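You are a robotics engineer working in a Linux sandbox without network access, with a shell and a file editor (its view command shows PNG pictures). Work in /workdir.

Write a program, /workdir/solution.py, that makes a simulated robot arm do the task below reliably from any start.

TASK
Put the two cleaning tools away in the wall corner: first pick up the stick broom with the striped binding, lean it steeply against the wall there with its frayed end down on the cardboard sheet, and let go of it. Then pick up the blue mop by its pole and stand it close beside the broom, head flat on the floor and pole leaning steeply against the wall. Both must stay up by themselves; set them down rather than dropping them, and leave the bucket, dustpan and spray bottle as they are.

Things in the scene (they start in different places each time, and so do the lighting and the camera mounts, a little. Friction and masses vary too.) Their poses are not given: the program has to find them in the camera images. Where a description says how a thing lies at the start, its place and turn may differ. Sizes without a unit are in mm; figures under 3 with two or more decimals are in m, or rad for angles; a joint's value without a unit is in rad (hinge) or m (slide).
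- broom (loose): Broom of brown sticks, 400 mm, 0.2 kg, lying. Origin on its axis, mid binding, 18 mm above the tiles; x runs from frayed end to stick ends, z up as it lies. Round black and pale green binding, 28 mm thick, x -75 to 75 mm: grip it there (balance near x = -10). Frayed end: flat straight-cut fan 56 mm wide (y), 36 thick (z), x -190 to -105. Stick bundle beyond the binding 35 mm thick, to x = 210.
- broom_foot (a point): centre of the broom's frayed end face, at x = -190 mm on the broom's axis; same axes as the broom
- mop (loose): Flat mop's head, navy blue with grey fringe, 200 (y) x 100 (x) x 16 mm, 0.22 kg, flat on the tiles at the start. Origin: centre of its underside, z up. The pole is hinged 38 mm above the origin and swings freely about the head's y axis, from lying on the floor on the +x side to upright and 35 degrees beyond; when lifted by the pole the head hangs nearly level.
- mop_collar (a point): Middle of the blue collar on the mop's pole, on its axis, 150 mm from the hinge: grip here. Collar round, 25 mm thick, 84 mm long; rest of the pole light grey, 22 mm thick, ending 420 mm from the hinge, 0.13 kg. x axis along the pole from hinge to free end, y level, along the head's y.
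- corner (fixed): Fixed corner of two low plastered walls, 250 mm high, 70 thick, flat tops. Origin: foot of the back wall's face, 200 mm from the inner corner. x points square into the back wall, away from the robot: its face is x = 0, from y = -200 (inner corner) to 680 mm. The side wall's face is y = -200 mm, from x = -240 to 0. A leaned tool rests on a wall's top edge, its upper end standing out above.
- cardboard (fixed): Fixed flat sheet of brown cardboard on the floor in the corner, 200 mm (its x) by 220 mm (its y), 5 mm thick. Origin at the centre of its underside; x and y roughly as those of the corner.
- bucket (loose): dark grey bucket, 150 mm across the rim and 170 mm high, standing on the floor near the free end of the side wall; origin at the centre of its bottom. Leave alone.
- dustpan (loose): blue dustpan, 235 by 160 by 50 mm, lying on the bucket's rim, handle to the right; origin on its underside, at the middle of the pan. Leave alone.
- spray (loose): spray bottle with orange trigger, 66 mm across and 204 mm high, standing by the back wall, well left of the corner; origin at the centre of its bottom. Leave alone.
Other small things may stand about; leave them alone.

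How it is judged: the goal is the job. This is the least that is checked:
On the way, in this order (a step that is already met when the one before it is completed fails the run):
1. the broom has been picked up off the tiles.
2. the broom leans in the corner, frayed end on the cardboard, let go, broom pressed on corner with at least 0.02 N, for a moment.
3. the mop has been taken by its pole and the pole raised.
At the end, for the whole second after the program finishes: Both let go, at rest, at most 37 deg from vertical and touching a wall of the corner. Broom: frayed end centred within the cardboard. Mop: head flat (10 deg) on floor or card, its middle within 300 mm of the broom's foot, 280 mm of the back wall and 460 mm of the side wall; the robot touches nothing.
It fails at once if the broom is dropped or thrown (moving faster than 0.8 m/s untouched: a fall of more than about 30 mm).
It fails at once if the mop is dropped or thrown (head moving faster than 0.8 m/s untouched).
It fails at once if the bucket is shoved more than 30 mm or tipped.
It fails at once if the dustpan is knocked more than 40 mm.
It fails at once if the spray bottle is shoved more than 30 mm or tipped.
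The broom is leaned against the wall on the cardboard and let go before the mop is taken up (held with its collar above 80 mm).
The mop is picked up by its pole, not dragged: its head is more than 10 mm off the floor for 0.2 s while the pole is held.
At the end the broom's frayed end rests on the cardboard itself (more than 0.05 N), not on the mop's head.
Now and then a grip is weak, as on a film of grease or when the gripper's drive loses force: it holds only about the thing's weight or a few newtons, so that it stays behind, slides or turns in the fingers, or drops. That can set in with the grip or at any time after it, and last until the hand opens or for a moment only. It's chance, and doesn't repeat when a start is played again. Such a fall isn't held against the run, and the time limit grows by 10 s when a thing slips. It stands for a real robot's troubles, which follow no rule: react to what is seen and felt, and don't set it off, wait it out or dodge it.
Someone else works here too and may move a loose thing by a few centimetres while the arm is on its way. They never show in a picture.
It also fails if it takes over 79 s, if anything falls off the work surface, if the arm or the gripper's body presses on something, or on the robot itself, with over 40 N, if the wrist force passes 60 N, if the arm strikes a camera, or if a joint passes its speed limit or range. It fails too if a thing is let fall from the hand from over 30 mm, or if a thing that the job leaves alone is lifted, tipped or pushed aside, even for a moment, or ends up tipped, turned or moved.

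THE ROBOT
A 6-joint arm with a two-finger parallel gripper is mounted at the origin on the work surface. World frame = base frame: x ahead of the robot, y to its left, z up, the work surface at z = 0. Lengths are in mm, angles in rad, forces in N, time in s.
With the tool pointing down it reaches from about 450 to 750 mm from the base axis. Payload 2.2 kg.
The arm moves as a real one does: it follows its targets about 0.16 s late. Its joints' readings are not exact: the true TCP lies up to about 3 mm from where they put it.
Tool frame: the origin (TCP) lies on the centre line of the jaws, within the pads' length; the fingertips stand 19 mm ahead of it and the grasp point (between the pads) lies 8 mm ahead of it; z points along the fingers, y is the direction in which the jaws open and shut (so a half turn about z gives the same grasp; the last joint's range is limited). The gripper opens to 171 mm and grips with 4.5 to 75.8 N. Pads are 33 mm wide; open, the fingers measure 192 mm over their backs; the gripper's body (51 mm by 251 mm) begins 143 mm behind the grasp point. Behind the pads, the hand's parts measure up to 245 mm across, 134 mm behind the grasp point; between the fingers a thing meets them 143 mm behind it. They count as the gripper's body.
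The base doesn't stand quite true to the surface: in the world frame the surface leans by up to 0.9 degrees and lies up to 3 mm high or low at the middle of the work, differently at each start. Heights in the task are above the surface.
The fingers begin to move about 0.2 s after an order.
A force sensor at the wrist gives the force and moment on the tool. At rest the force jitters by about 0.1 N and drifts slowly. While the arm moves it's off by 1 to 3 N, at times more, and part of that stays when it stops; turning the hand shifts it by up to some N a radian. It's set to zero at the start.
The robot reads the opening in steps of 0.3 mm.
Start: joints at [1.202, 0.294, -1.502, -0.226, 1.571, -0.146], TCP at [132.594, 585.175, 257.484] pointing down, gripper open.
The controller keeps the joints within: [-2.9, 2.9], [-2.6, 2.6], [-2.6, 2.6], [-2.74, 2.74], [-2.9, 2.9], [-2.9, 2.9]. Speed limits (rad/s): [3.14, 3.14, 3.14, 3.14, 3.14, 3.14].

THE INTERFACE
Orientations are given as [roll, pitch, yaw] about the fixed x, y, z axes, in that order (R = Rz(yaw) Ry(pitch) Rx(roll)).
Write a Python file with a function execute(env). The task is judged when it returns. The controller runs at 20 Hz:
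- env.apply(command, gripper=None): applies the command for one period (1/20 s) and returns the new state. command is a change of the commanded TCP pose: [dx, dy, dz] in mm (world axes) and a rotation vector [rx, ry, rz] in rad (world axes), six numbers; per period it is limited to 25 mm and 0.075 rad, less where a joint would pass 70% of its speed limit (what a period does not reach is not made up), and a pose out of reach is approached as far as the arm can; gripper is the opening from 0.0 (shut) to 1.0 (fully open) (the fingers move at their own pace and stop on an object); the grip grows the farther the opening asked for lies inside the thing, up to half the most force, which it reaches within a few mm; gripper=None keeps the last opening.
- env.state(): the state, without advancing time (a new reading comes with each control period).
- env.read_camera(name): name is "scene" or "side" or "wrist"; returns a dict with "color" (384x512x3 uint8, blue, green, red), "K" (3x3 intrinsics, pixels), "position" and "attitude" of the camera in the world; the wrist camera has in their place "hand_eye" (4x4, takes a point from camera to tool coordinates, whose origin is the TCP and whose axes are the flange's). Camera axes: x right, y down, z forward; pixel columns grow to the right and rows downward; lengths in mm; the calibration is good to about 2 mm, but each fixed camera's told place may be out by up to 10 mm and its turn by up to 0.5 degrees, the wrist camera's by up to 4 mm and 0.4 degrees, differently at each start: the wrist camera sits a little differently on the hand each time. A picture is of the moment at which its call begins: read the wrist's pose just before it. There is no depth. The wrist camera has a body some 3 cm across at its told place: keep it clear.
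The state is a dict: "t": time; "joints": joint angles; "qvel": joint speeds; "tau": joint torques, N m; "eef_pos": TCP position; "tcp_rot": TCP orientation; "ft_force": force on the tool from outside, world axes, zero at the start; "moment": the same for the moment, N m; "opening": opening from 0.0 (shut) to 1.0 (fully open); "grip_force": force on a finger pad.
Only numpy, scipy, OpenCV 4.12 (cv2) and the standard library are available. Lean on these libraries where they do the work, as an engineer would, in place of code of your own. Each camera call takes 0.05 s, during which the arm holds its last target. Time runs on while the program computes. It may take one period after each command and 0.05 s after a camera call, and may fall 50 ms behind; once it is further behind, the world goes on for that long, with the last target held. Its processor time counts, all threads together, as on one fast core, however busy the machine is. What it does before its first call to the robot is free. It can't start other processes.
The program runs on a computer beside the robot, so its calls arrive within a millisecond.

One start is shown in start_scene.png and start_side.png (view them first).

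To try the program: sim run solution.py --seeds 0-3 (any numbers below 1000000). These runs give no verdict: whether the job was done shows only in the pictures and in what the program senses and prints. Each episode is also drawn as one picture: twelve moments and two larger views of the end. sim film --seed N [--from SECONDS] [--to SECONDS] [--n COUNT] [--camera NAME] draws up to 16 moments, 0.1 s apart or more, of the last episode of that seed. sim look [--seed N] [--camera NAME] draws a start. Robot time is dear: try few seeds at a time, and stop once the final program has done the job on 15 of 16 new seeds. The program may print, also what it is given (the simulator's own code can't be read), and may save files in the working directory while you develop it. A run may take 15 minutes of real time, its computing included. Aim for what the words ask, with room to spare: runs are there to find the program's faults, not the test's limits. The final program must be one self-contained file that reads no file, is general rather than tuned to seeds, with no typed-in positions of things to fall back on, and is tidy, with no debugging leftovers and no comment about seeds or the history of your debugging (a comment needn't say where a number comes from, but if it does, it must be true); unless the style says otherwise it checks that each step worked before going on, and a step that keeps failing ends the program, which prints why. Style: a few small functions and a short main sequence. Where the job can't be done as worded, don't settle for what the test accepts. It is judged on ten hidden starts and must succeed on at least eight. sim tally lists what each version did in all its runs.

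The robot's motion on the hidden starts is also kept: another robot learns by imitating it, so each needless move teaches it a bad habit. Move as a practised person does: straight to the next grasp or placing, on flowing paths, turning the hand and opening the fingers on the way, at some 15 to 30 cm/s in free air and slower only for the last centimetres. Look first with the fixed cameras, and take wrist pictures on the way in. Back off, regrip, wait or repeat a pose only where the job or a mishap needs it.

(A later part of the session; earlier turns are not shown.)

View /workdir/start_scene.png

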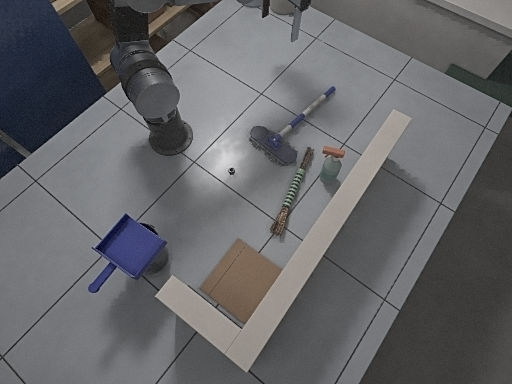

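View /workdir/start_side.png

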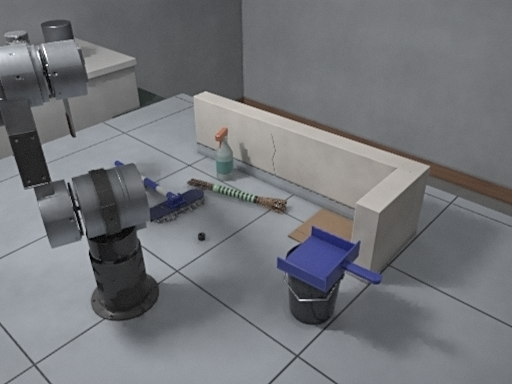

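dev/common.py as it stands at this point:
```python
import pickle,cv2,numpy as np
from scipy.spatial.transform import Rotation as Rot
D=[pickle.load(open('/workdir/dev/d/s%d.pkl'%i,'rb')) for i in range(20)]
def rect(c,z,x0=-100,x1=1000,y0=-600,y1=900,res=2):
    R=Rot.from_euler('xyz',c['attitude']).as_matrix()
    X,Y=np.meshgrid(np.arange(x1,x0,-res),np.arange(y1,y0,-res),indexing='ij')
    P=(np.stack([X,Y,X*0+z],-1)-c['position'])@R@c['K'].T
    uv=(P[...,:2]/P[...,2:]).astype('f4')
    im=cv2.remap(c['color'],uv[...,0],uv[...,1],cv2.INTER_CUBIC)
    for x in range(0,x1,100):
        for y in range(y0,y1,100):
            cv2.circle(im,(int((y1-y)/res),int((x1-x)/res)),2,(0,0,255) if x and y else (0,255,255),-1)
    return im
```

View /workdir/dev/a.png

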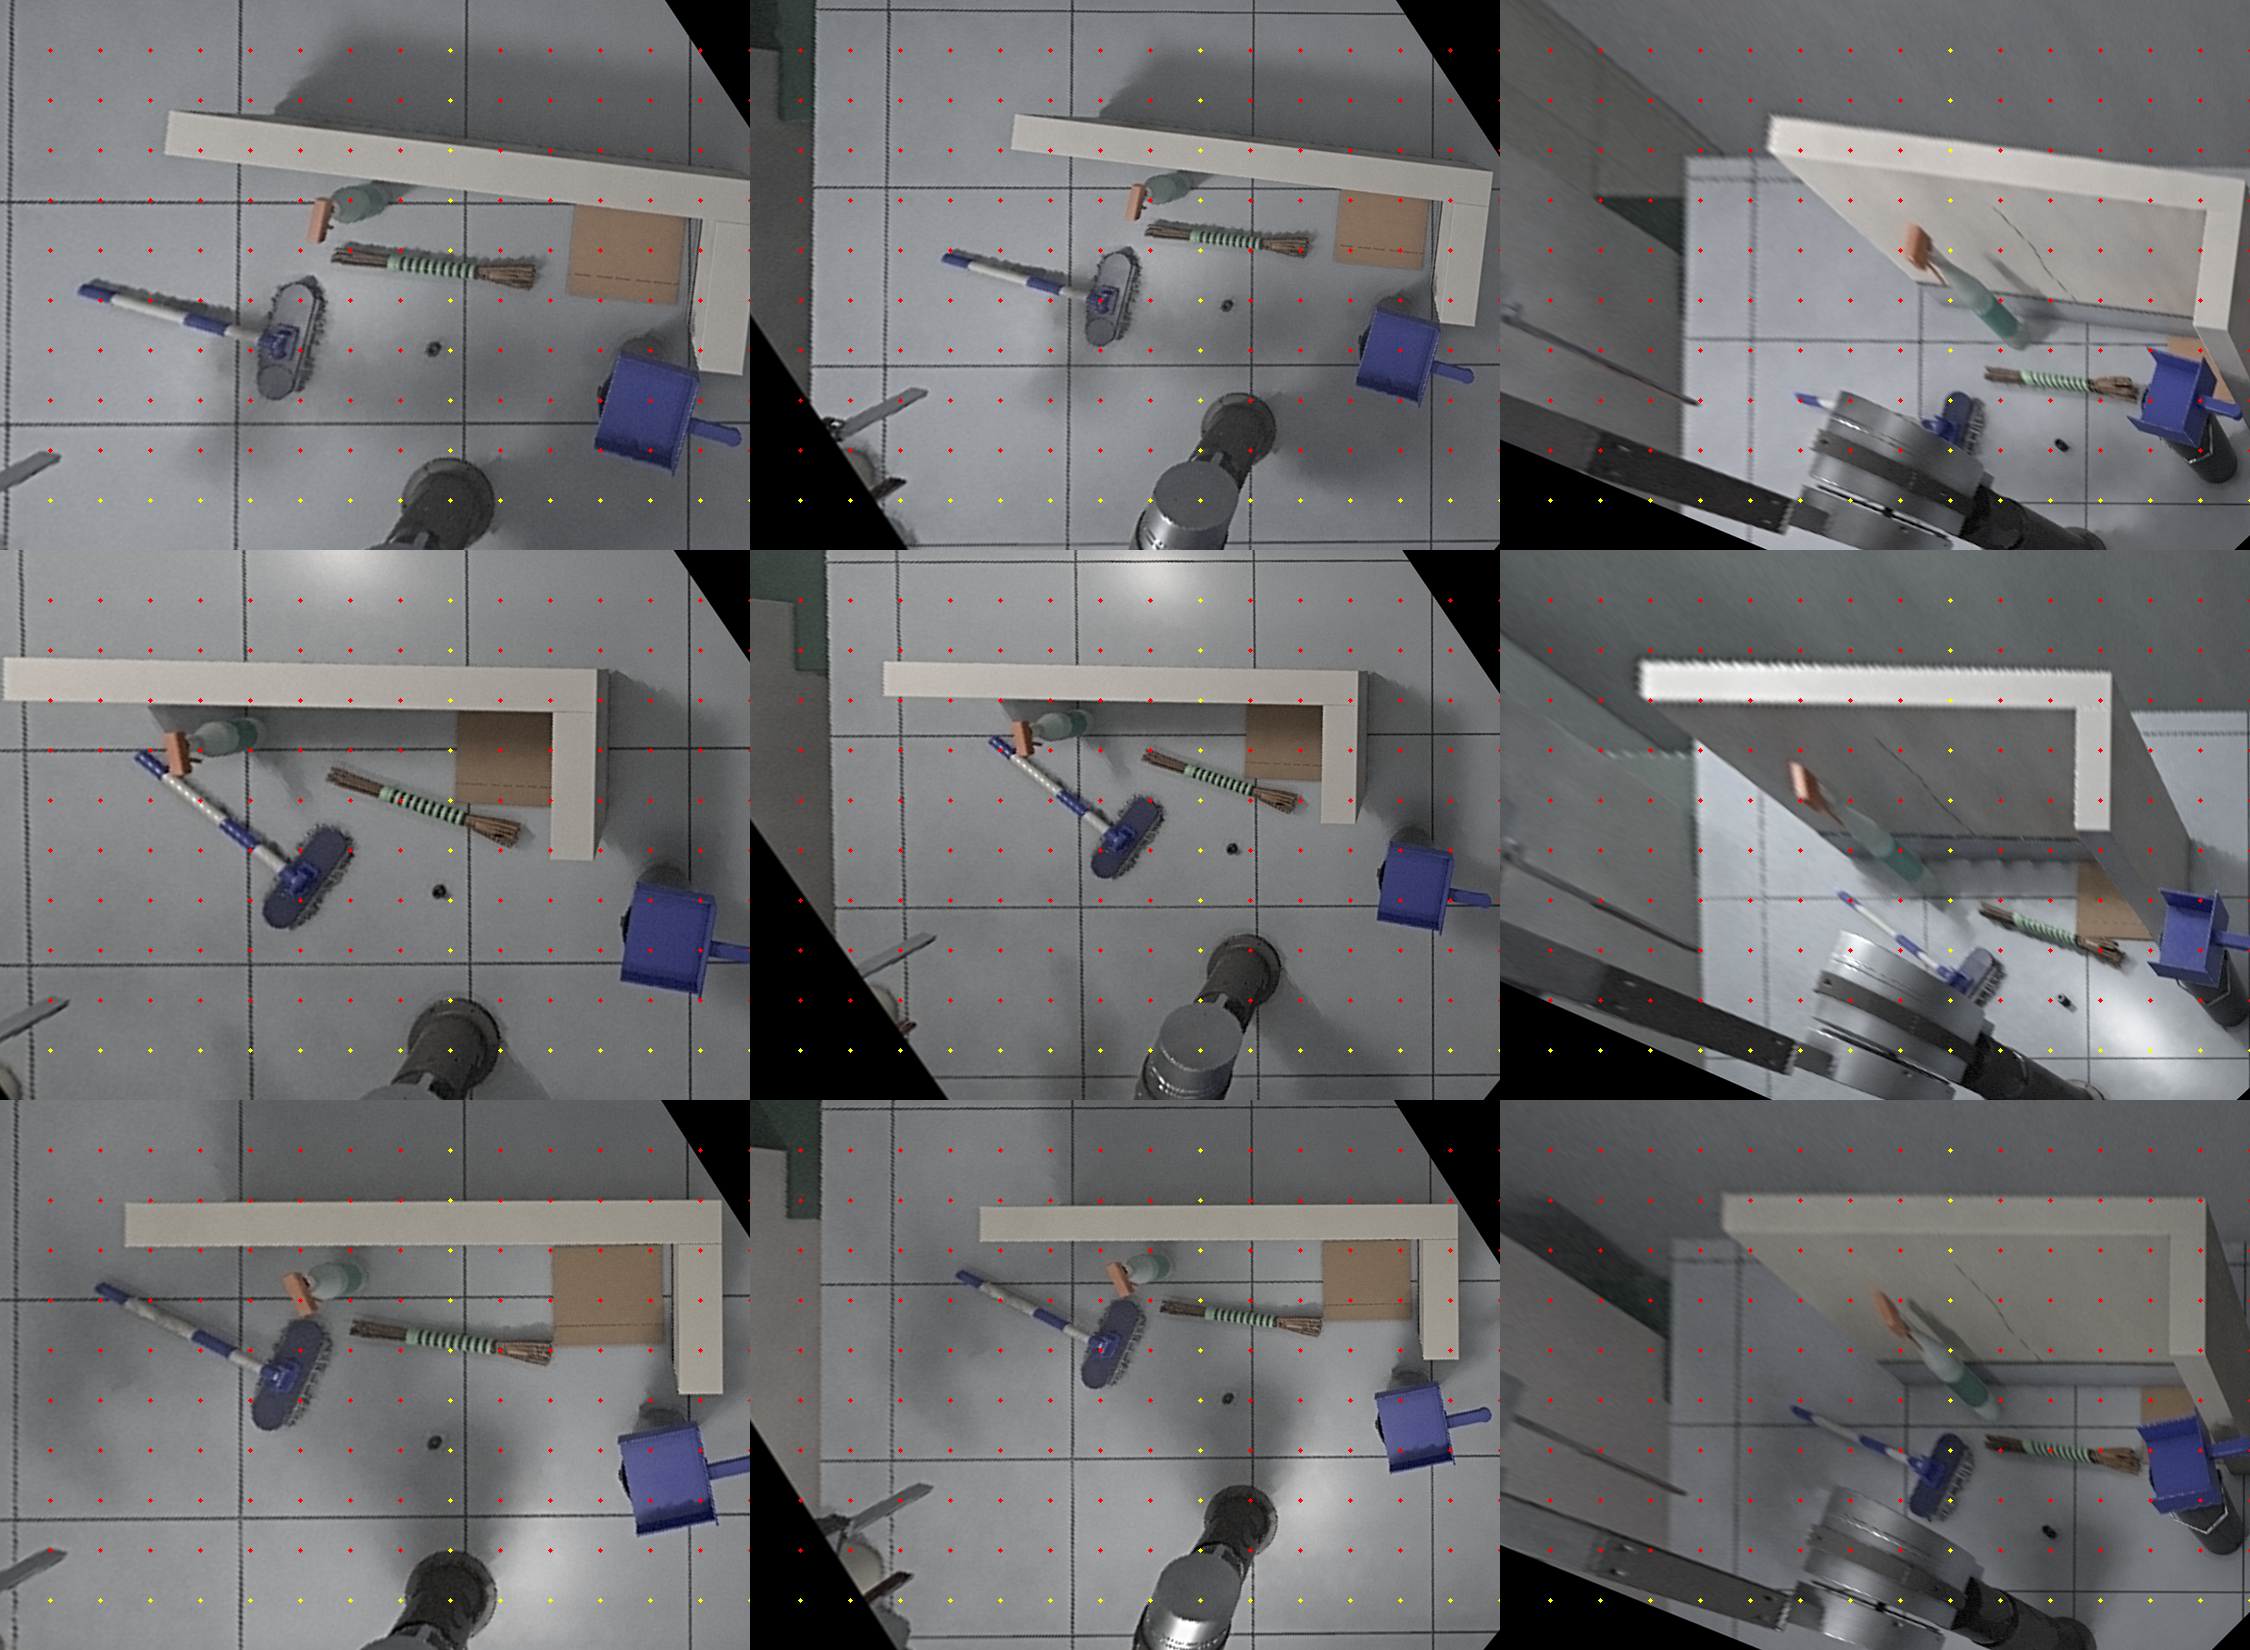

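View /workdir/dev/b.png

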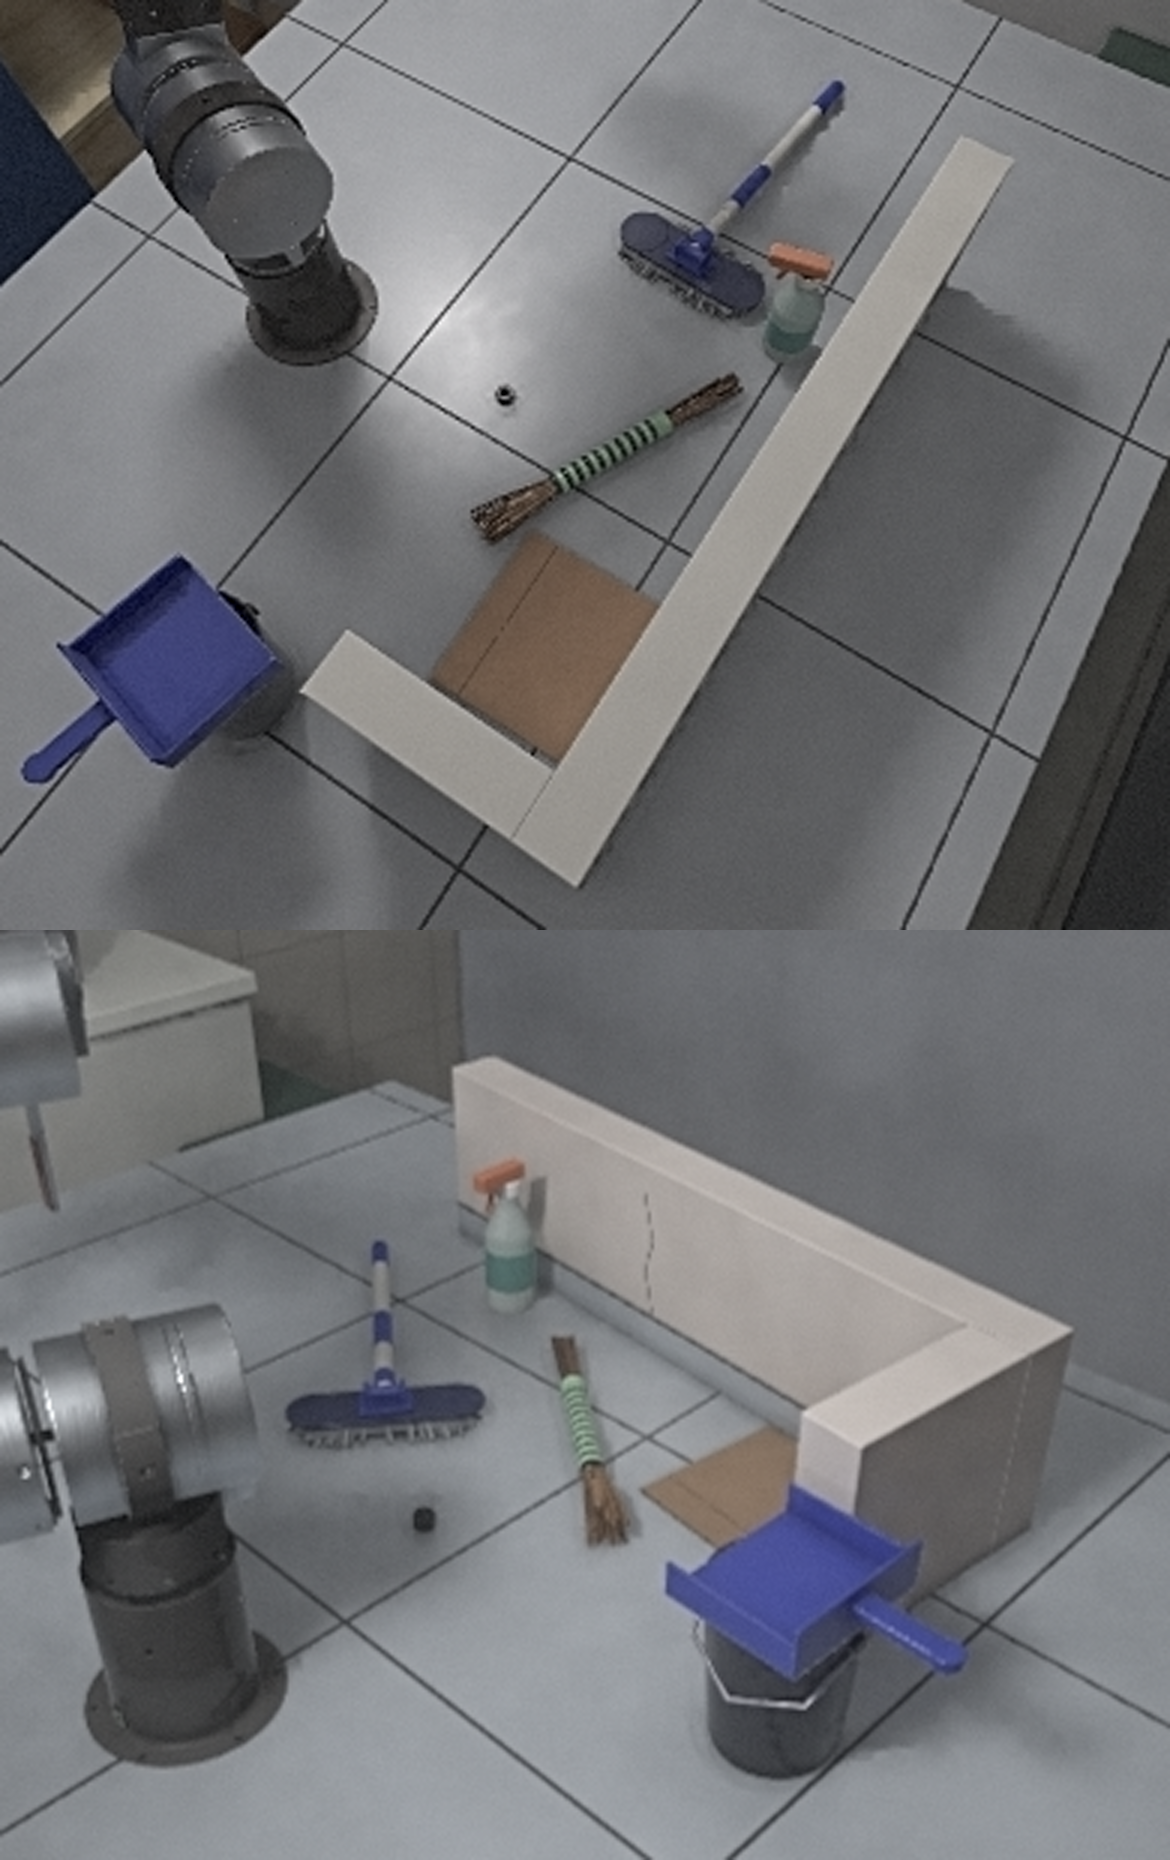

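```bash
cd /workdir; cat > dev/ident.py <<'E'
import numpy as np, pickle
from scipy.spatial.transform import Rotation as Rot
def execute(env):
    s=env.state(); log=[]; pics=[]
    p=s['eef_pos'].copy(); R=Rot.from_euler('xyz',s['tcp_rot'])
    def go(p1,R1,T,g=None):
        nonlocal p,R
        n=int(T*20); p0=p.copy(); R0=R; w=(R1*R0.inv()).as_rotvec()
        for i in range(1,n+13):
            u=min(1,i/n); u=u*u*(3-2*u)
            pn=p0+(np.array(p1)-p0)*u; Rn=Rot.from_rotvec(w*u)*R0
            s=env.apply(np.r_[pn-p,(Rn*R.inv()).as_rotvec()],g); p,R=pn,Rn
            log.append((s,p.copy(),R.as_matrix(),g))
        s=env.state()
        pics.append((s,{n:env.read_camera(n) for n in('wrist','scene','side')}))
    def ori(yaw,pitch=0,roll=0): return Rot.from_euler('z',yaw,degrees=True)*Rot.from_euler('y',pitch,degrees=True)*Rot.from_euler('x',180+roll,degrees=True)
    go(p,R,0.2)
    go([380,420,260],ori(60),1.6,0.4)
    go([470,60,290],ori(80),2,0.4)
    go([450,30,300],ori(80,25),1.2,0.0)
    go([520,-200,380],ori(0,-40),2.5,0.4)
    go([520,-200,330],ori(0,-70),1.5,1.0)
    pickle.dump((log,pics),open('/workdir/dev/ident.pkl','wb'))
E
sim run dev/ident.py --seeds 3; cd dev; python3 -c "
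from common import *
log,pics=pickle.load(open('ident.pkl','rb'))
cv2.imwrite('a.png',np.vstack([np.hstack([c[n]['color'] for n in c]) for s,c in pics[1:]]))
np.set_printoptions(precision=3,suppress=True,linewidth=200)
for s,p,R,g in log[::4]: print(round(s['t'],2),s['joints'],(s['eef_pos']-p).round(1),(Rot.from_euler('xyz',s['tcp_rot'])*Rot.from_matrix(R).inv()).as_rotvec(),s['ft_force'].round(1),s['moment'].round(2),round(s['opening'],2),round(s['grip_force'],1))
"
```

View /workdir/dev/a.png

```text
seed 3: ran (14.8 s)
  peaks (forces smoothed over 0.04 s; joint_speed as a share of its limit): {'wrist_N': 0.97, 'joint_speed': 0.63}; upsets: ['broom was moved 25 mm at 4.6 s']
seed 3 drawn, picture: /workdir/pics/film_23_3.png
1 run
0.05 [ 1.201  0.294 -1.502 -0.22   1.571 -0.146] [0. 0. 0.] [ 0. -0. -0.] [ 0.1 -0.1  0.2] [ 0. -0. -0.] 1.0 0.0
0.25 [ 1.202  0.294 -1.502 -0.22   1.571 -0.146] [-0.   0.   0.1] [ 0. -0.  0.] [-0.3  0.  -0.2] [0.   0.01 0.  ] 1.0 0.0
0.45 [ 1.201  0.294 -1.502 -0.22   1.571 -0.146] [-0.   0.   0.1] [ 0. -0.  0.] [-0.3  0.1 -0.1] [0.   0.01 0.  ] 1.0 0.0
0.65 [ 1.201  0.294 -1.502 -0.22   1.571 -0.146] [0.  0.  0.1] [ 0. -0. -0.] [-0.3 -0.  -0.1] [ 0.    0.01 -0.  ] 1.0 0.0
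1.0 [ 1.201  0.294 -1.502 -0.22   1.571 -0.146] [-0.7  0.5  0.1] [ 0.    -0.     0.001] [-0.1 -0.1 -0.1] [0.01 0.01 0.  ] 1.0 0.0
1.2 [ 1.194  0.289 -1.508 -0.224  1.571 -0.15 ] [-12.    9.2   1.1] [ 0.003 -0.001  0.015] [-1.   0.3 -0.3] [0.05 0.08 0.01] 0.98 0.0
1.4 [ 1.153  0.264 -1.541 -0.233  1.571 -0.166] [-23.2  17.    0.8] [ 0.004 -0.001  0.029] [-0.5 -0.  -0.6] [ 0.03  0.07 -0.  ] 0.85 0.0
1.6 [ 1.083  0.228 -1.585 -0.243  1.571 -0.194] [-30.7  22.4   1.2] [ 0.004 -0.002  0.038] [-1.1 -0.6  1.3] [0.02 0.05 0.  ] 0.7 0.0
1.8 [ 0.993  0.194 -1.624 -0.25   1.571 -0.232] [-34.   24.8   1.5] [ 0.005 -0.003  0.042] [ 0.  -0.5 -0.4] [-0.    0.03  0.  ] 0.55 0.0
2.0 [ 0.896  0.173 -1.647 -0.254  1.571 -0.274] [-33.   24.1   1.6] [ 0.005 -0.003  0.041] [-0.5  0.3  0.6] [-0.03  0.01 -0.01] 0.41 0.0
2.2 [ 0.804  0.168 -1.652 -0.254  1.571 -0.314] [-27.6  20.2   1.7] [ 0.004 -0.004  0.034] [ 0.4  0.5 -0.3] [ 0.   -0.04 -0.  ] 0.4 0.0
2.4 [ 0.732  0.173 -1.645 -0.254  1.571 -0.344] [-17.6  13.3   2.3] [ 0.005 -0.006  0.021] [ 0.3 -0.9  1.5] [-0.05 -0.05 -0.  ] 0.4 0.0
2.6 [ 0.691  0.183 -1.634 -0.252  1.571 -0.361] [-4.4  4.5  1.6] [ 0.004 -0.004  0.005] [ 0.7 -0.5 -1. ] [-0.07 -0.07  0.  ] 0.4 0.0
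2.8 [ 0.683  0.186 -1.63  -0.251  1.572 -0.365] [-0.5  2.2  1.4] [ 0.005 -0.004  0.002] [-0.  -0.5 -0.7] [-0.02  0.01 -0.  ] 0.4 0.0
3.0 [ 0.682  0.186 -1.63  -0.251  1.572 -0.366] [-0.   1.9  1.4] [ 0.005 -0.003  0.001] [-0.3 -0.3 -0.4] [-0.02  0.01 -0.01] 0.4 0.0
3.35 [ 0.681  0.187 -1.63  -0.251  1.572 -0.366] [0.2 2.3 1.2] [ 0.004 -0.003 -0.   ] [-0.1 -0.2 -0.3] [-0.02  0.02  0.  ] 0.4 0.0
3.55 [ 0.674  0.181 -1.636 -0.251  1.572 -0.378] [-2.2 13.2 -0.1] [ 0.004 -0.003 -0.01 ] [-0.7  1.4 -0.1] [0.06 0.03 0.  ] 0.4 0.0
3.75 [ 0.641  0.145 -1.672 -0.251  1.572 -0.429] [-5.2 24.7 -0.7] [ 0.004 -0.003 -0.021] [-0.5  0.8 -0.1] [0.04 0.03 0.01] 0.4 0.0
3.95 [ 0.581  0.087 -1.726 -0.249  1.573 -0.522] [-7.  34.1 -0.7] [ 0.005 -0.004 -0.031] [0.1 0.6 0. ] [ 0.03  0.03 -0.  ] 0.4 0.0
4.15 [ 0.496  0.019 -1.783 -0.239  1.573 -0.65 ] [-8.3 40.1 -0.8] [ 0.006 -0.005 -0.037] [ 0.6  0.  -1.1] [0.01 0.02 0.01] 0.4 0.0
4.35 [ 0.392 -0.046 -1.832 -0.222  1.574 -0.803] [-8.8 42.7 -0.6] [ 0.006 -0.006 -0.04 ] [-0.1 -1.  -0.9] [-0.01  0.02 -0.  ] 0.4 0.0
4.55 [ 0.279 -0.098 -1.863 -0.201  1.574 -0.968] [-8.6 42.  -0.3] [ 0.006 -0.006 -0.04 ] [-0.1  1.2  0.1] [-0.03  0.01  0.  ] 0.4 0.0
4.75 [ 0.166 -0.13  -1.875 -0.181  1.575 -1.129] [-7.7 37.9  0.1] [ 0.005 -0.006 -0.036] [ 0.4 -0.1 -0.4] [-0.05  0.01 -0.01] 0.4 0.0
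4.95 [ 0.067 -0.141 -1.873 -0.165  1.575 -1.271] [-6.8 30.4 -0.5] [ 0.005 -0.004 -0.03 ] [-1.5 -0.  -1. ] [-0.07  0.01 -0.01] 0.4 0.0
5.15 [-0.008 -0.141 -1.862 -0.155  1.575 -1.378] [-4.2 19.5  1.1] [ 0.005 -0.005 -0.02 ] [ 0.2 -0.6  0. ] [-0.08  0.    0.  ] 0.4 0.0
5.35 [-0.049 -0.137 -1.852 -0.149  1.576 -1.438] [-1.   6.1  2.2] [ 0.005 -0.005 -0.007] [ 0.6 -0.6 -0.1] [-0.1 -0.   0. ] 0.4 0.0
5.55 [-0.057 -0.132 -1.848 -0.147  1.576 -1.453] [0.1 2.4 1.5] [ 0.005 -0.002 -0.   ] [ 0.3 -0.3 -0.6] [-0.04 -0.    0.  ] 0.4 0.0
5.75 [-0.058 -0.131 -1.847 -0.147  1.576 -1.455] [0.3 2.  1.4] [ 0.005 -0.002  0.001] [ 0.3  0.1 -0.2] [-0.02  0.01 -0.  ] 0.4 0.0
6.1 [-0.059 -0.131 -1.847 -0.147  1.576 -1.455] [0.5 1.8 1.2] [ 0.008 -0.002  0.   ] [ 0.1 -0.1 -0.3] [-0.03  0.01  0.01] 0.4 0.0
6.3 [-0.053 -0.129 -1.844 -0.143  1.562 -1.448] [2.  3.4 0.4] [ 0.04  -0.008 -0.001] [-0.1 -0.3 -0.1] [-0.01  0.    0.  ] 0.38 0.0
6.5 [-0.025 -0.123 -1.829 -0.125  1.505 -1.42 ] [ 3.4  6.  -0.3] [ 0.071 -0.013 -0.   ] [-0.3 -0.  -0.1] [ 0.1  -0.    0.01] 0.25 0.0
6.7 [ 0.019 -0.11  -1.804 -0.093  1.416 -1.374] [ 4.1  7.3 -0.8] [ 0.086 -0.015 -0.   ] [-0.3  0.6 -0.4] [ 0.24 -0.04  0.  ] 0.1 0.0
6.9 [ 0.068 -0.091 -1.776 -0.049  1.317 -1.321] [ 3.9  7.4 -0.9] [ 0.084 -0.014  0.   ] [ 0.1  0.1 -0.9] [ 0.42 -0.07  0.02] 0.0 0.0
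7.1 [ 0.109 -0.071 -1.75  -0.004  1.231 -1.27 ] [ 2.9  6.2 -0.6] [ 0.062 -0.01   0.   ] [ 0.4  0.4 -0.6] [ 0.57 -0.09  0.01] 0.0 0.0
7.3 [ 0.133 -0.058 -1.734  0.027  1.179 -1.238] [1.2 3.4 0.3] [ 0.024 -0.003  0.001] [-0.1  0.1 -0.8] [ 0.67 -0.1   0.01] 0.0 0.0
7.5 [ 0.138 -0.055 -1.73   0.035  1.165 -1.23 ] [0.6 1.9 1.2] [ 0.008 -0.002  0.   ] [ 0.1 -0.1 -0.5] [ 0.68 -0.1   0.01] 0.0 0.0
7.7 [ 0.139 -0.055 -1.729  0.036  1.163 -1.229] [0.5 1.5 1.3] [ 0.006 -0.002  0.   ] [-0.1 -0.2 -0.4] [ 0.69 -0.11  0.  ] 0.0 0.0
8.05 [ 0.139 -0.055 -1.729  0.036  1.162 -1.228] [0.4 1.9 1.2] [ 0.004 -0.001  0.002] [ 0.  -0.1 -0.4] [ 0.69 -0.11  0.01] 0.0 0.0
8.25 [ 0.133 -0.058 -1.733  0.03   1.167 -1.227] [-0.8  6.7 -0.7] [-0.011  0.019  0.027] [-0.2  0.8 -0.8] [ 0.73 -0.11  0.01] 0.02 0.0
8.45 [ 0.099 -0.082 -1.757 -0.004  1.192 -1.219] [-2.5 11.7 -2.3] [-0.028  0.038  0.054] [-0.   0.3 -0.4] [ 0.67 -0.09  0.01] 0.16 0.0
8.65 [ 0.037 -0.121 -1.797 -0.063  1.239 -1.204] [-3.9 15.8 -3.6] [-0.044  0.055  0.077] [0.3 1.  0.2] [ 0.59 -0.05  0.01] 0.3 0.0
8.85 [-0.048 -0.169 -1.849 -0.141  1.306 -1.182] [-4.9 19.  -4.5] [-0.056  0.068  0.095] [-0.4  0.3 -0.5] [0.45 0.03 0.01] 0.4 0.0
9.05 [-0.151 -0.218 -1.908 -0.232  1.394 -1.151] [-5.7 21.1 -5.2] [-0.064  0.076  0.106] [ 0.5  1.2 -0.9] [0.32 0.14 0.01] 0.4 0.0
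9.25 [-0.267 -0.262 -1.97  -0.331  1.498 -1.109] [-6.1 22.1 -5.4] [-0.07   0.081  0.112] [-0.4  0.2  0.3] [ 0.19  0.27 -0.  ] 0.4 0.0
9.45 [-0.385 -0.295 -2.033 -0.436  1.611 -1.053] [-6.2 22.  -5.3] [-0.072  0.08   0.112] [-0.8 -1.   0.6] [ 0.09  0.45 -0.  ] 0.4 0.0
9.65 [-0.498 -0.313 -2.094 -0.547  1.724 -0.983] [-5.9 20.7 -4.8] [-0.071  0.076  0.105] [-0.6 -0.7 -0.1] [ 0.01  0.61 -0.  ] 0.4 0.0
9.85 [-0.595 -0.315 -2.153 -0.665  1.828 -0.901] [-5.5 18.3 -3.6] [-0.066  0.067  0.093] [ 0.1 -1.3  0.2] [-0.03  0.8  -0.02] 0.4 0.0
10.05 [-0.673 -0.301 -2.204 -0.787  1.915 -0.813] [-4.6 14.8 -2. ] [-0.056  0.054  0.075] [ 0.   0.3 -1. ] [-0.05  0.93 -0.02] 0.4 0.0
10.25 [-0.729 -0.276 -2.244 -0.899  1.979 -0.731] [-3.5 10.3 -0.6] [-0.042  0.037  0.052] [ 0.1 -1.  -0.4] [-0.04  1.02 -0.02] 0.4 0.0
10.45 [-0.762 -0.251 -2.27  -0.982  2.018 -0.671] [-2.1  4.8  1.1] [-0.024  0.015  0.023] [-0.9 -0.6 -0.5] [-0.03  1.08 -0.01] 0.4 0.0
10.65 [-0.774 -0.238 -2.279 -1.016  2.035 -0.646] [-0.3  1.5  1.8] [-0.006 -0.002  0.002] [-0.6 -0.2 -1. ] [-0.02  1.12 -0.01] 0.4 0.0
10.85 [-0.775 -0.235 -2.281 -1.021  2.039 -0.642] [0.4 1.6 1.9] [-0.003 -0.006 -0.   ] [ 0.1 -0.2 -0.5] [-0.    1.11  0.01] 0.4 0.0
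11.05 [-0.775 -0.234 -2.281 -1.022  2.04  -0.642] [0.5 1.6 1.5] [-0.001 -0.006 -0.   ] [-0.  -0.1 -0.1] [-0.    1.11  0.  ] 0.4 0.0
11.4 [-0.776 -0.233 -2.283 -1.028  2.042 -0.641] [0.6 1.6 3.1] [-0.001  0.006 -0.   ] [ 0.1 -0.1 -0.3] [-0.01  1.09 -0.  ] 0.4 0.0
11.6 [-0.787 -0.22  -2.321 -1.099  2.065 -0.641] [0.9 1.5 6.6] [-0.002  0.035 -0.   ] [ 0.  -0.4 -0.1] [-0.01  1.12  0.  ] 0.48 0.0
11.8 [-0.815 -0.17  -2.402 -1.278  2.118 -0.637] [1.3 1.  9.2] [-0.003  0.057 -0.001] [-0.5  0.  -0.4] [-0.01  1.21 -0.  ] 0.63 0.0
12.0 [-0.853 -0.048 -2.498 -1.565  2.194 -0.625] [ 2.   0.2 10.7] [-0.004  0.069 -0.001] [ 0.2  0.3 -0.4] [-0.01  1.33 -0.  ] 0.77 0.0
12.2 [-0.894  0.175 -2.568 -1.94   2.279 -0.598] [ 2.6 -0.9 10.7] [-0.005  0.069 -0.002] [-0.7 -0.4  0.1] [-0.01  1.44  0.  ] 0.92 0.0
12.4 [-0.932  0.457 -2.581 -2.32   2.359 -0.557] [ 2.6 -1.5  8.4] [-0.002  0.061 -0.003] [-0.2 -0.1  0.5] [-0.01  1.54 -0.  ] 1.0 0.0
12.6 [-0.959  0.697 -2.542 -2.601  2.421 -0.508] [ 2.1 -1.4  4.8] [-0.     0.04  -0.003] [-0.2 -0.3 -0.3] [-0.02  1.61 -0.01] 1.0 0.0
12.8 [-0.974  0.813 -2.499 -2.722  2.456 -0.478] [ 2.3 -2.1  1.9] [ 0.001  0.011 -0.   ] [-0.3 -0.4 -0.5] [-0.03  1.66 -0.01] 1.0 0.0
13.0 [-0.977  0.824 -2.492 -2.74   2.466 -0.472] [ 2.2 -1.3  4.7] [-0.002 -0.001  0.002] [-0.1 -0.1 -0.4] [-0.02  1.62  0.01] 1.0 0.0
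13.2 [-0.978  0.825 -2.492 -2.741  2.467 -0.471] [ 2.1 -1.1  4.9] [-0.001 -0.002  0.003] [-0.2 -0.1 -0.3] [-0.02  1.63 -0.  ] 1.0 0.0
```

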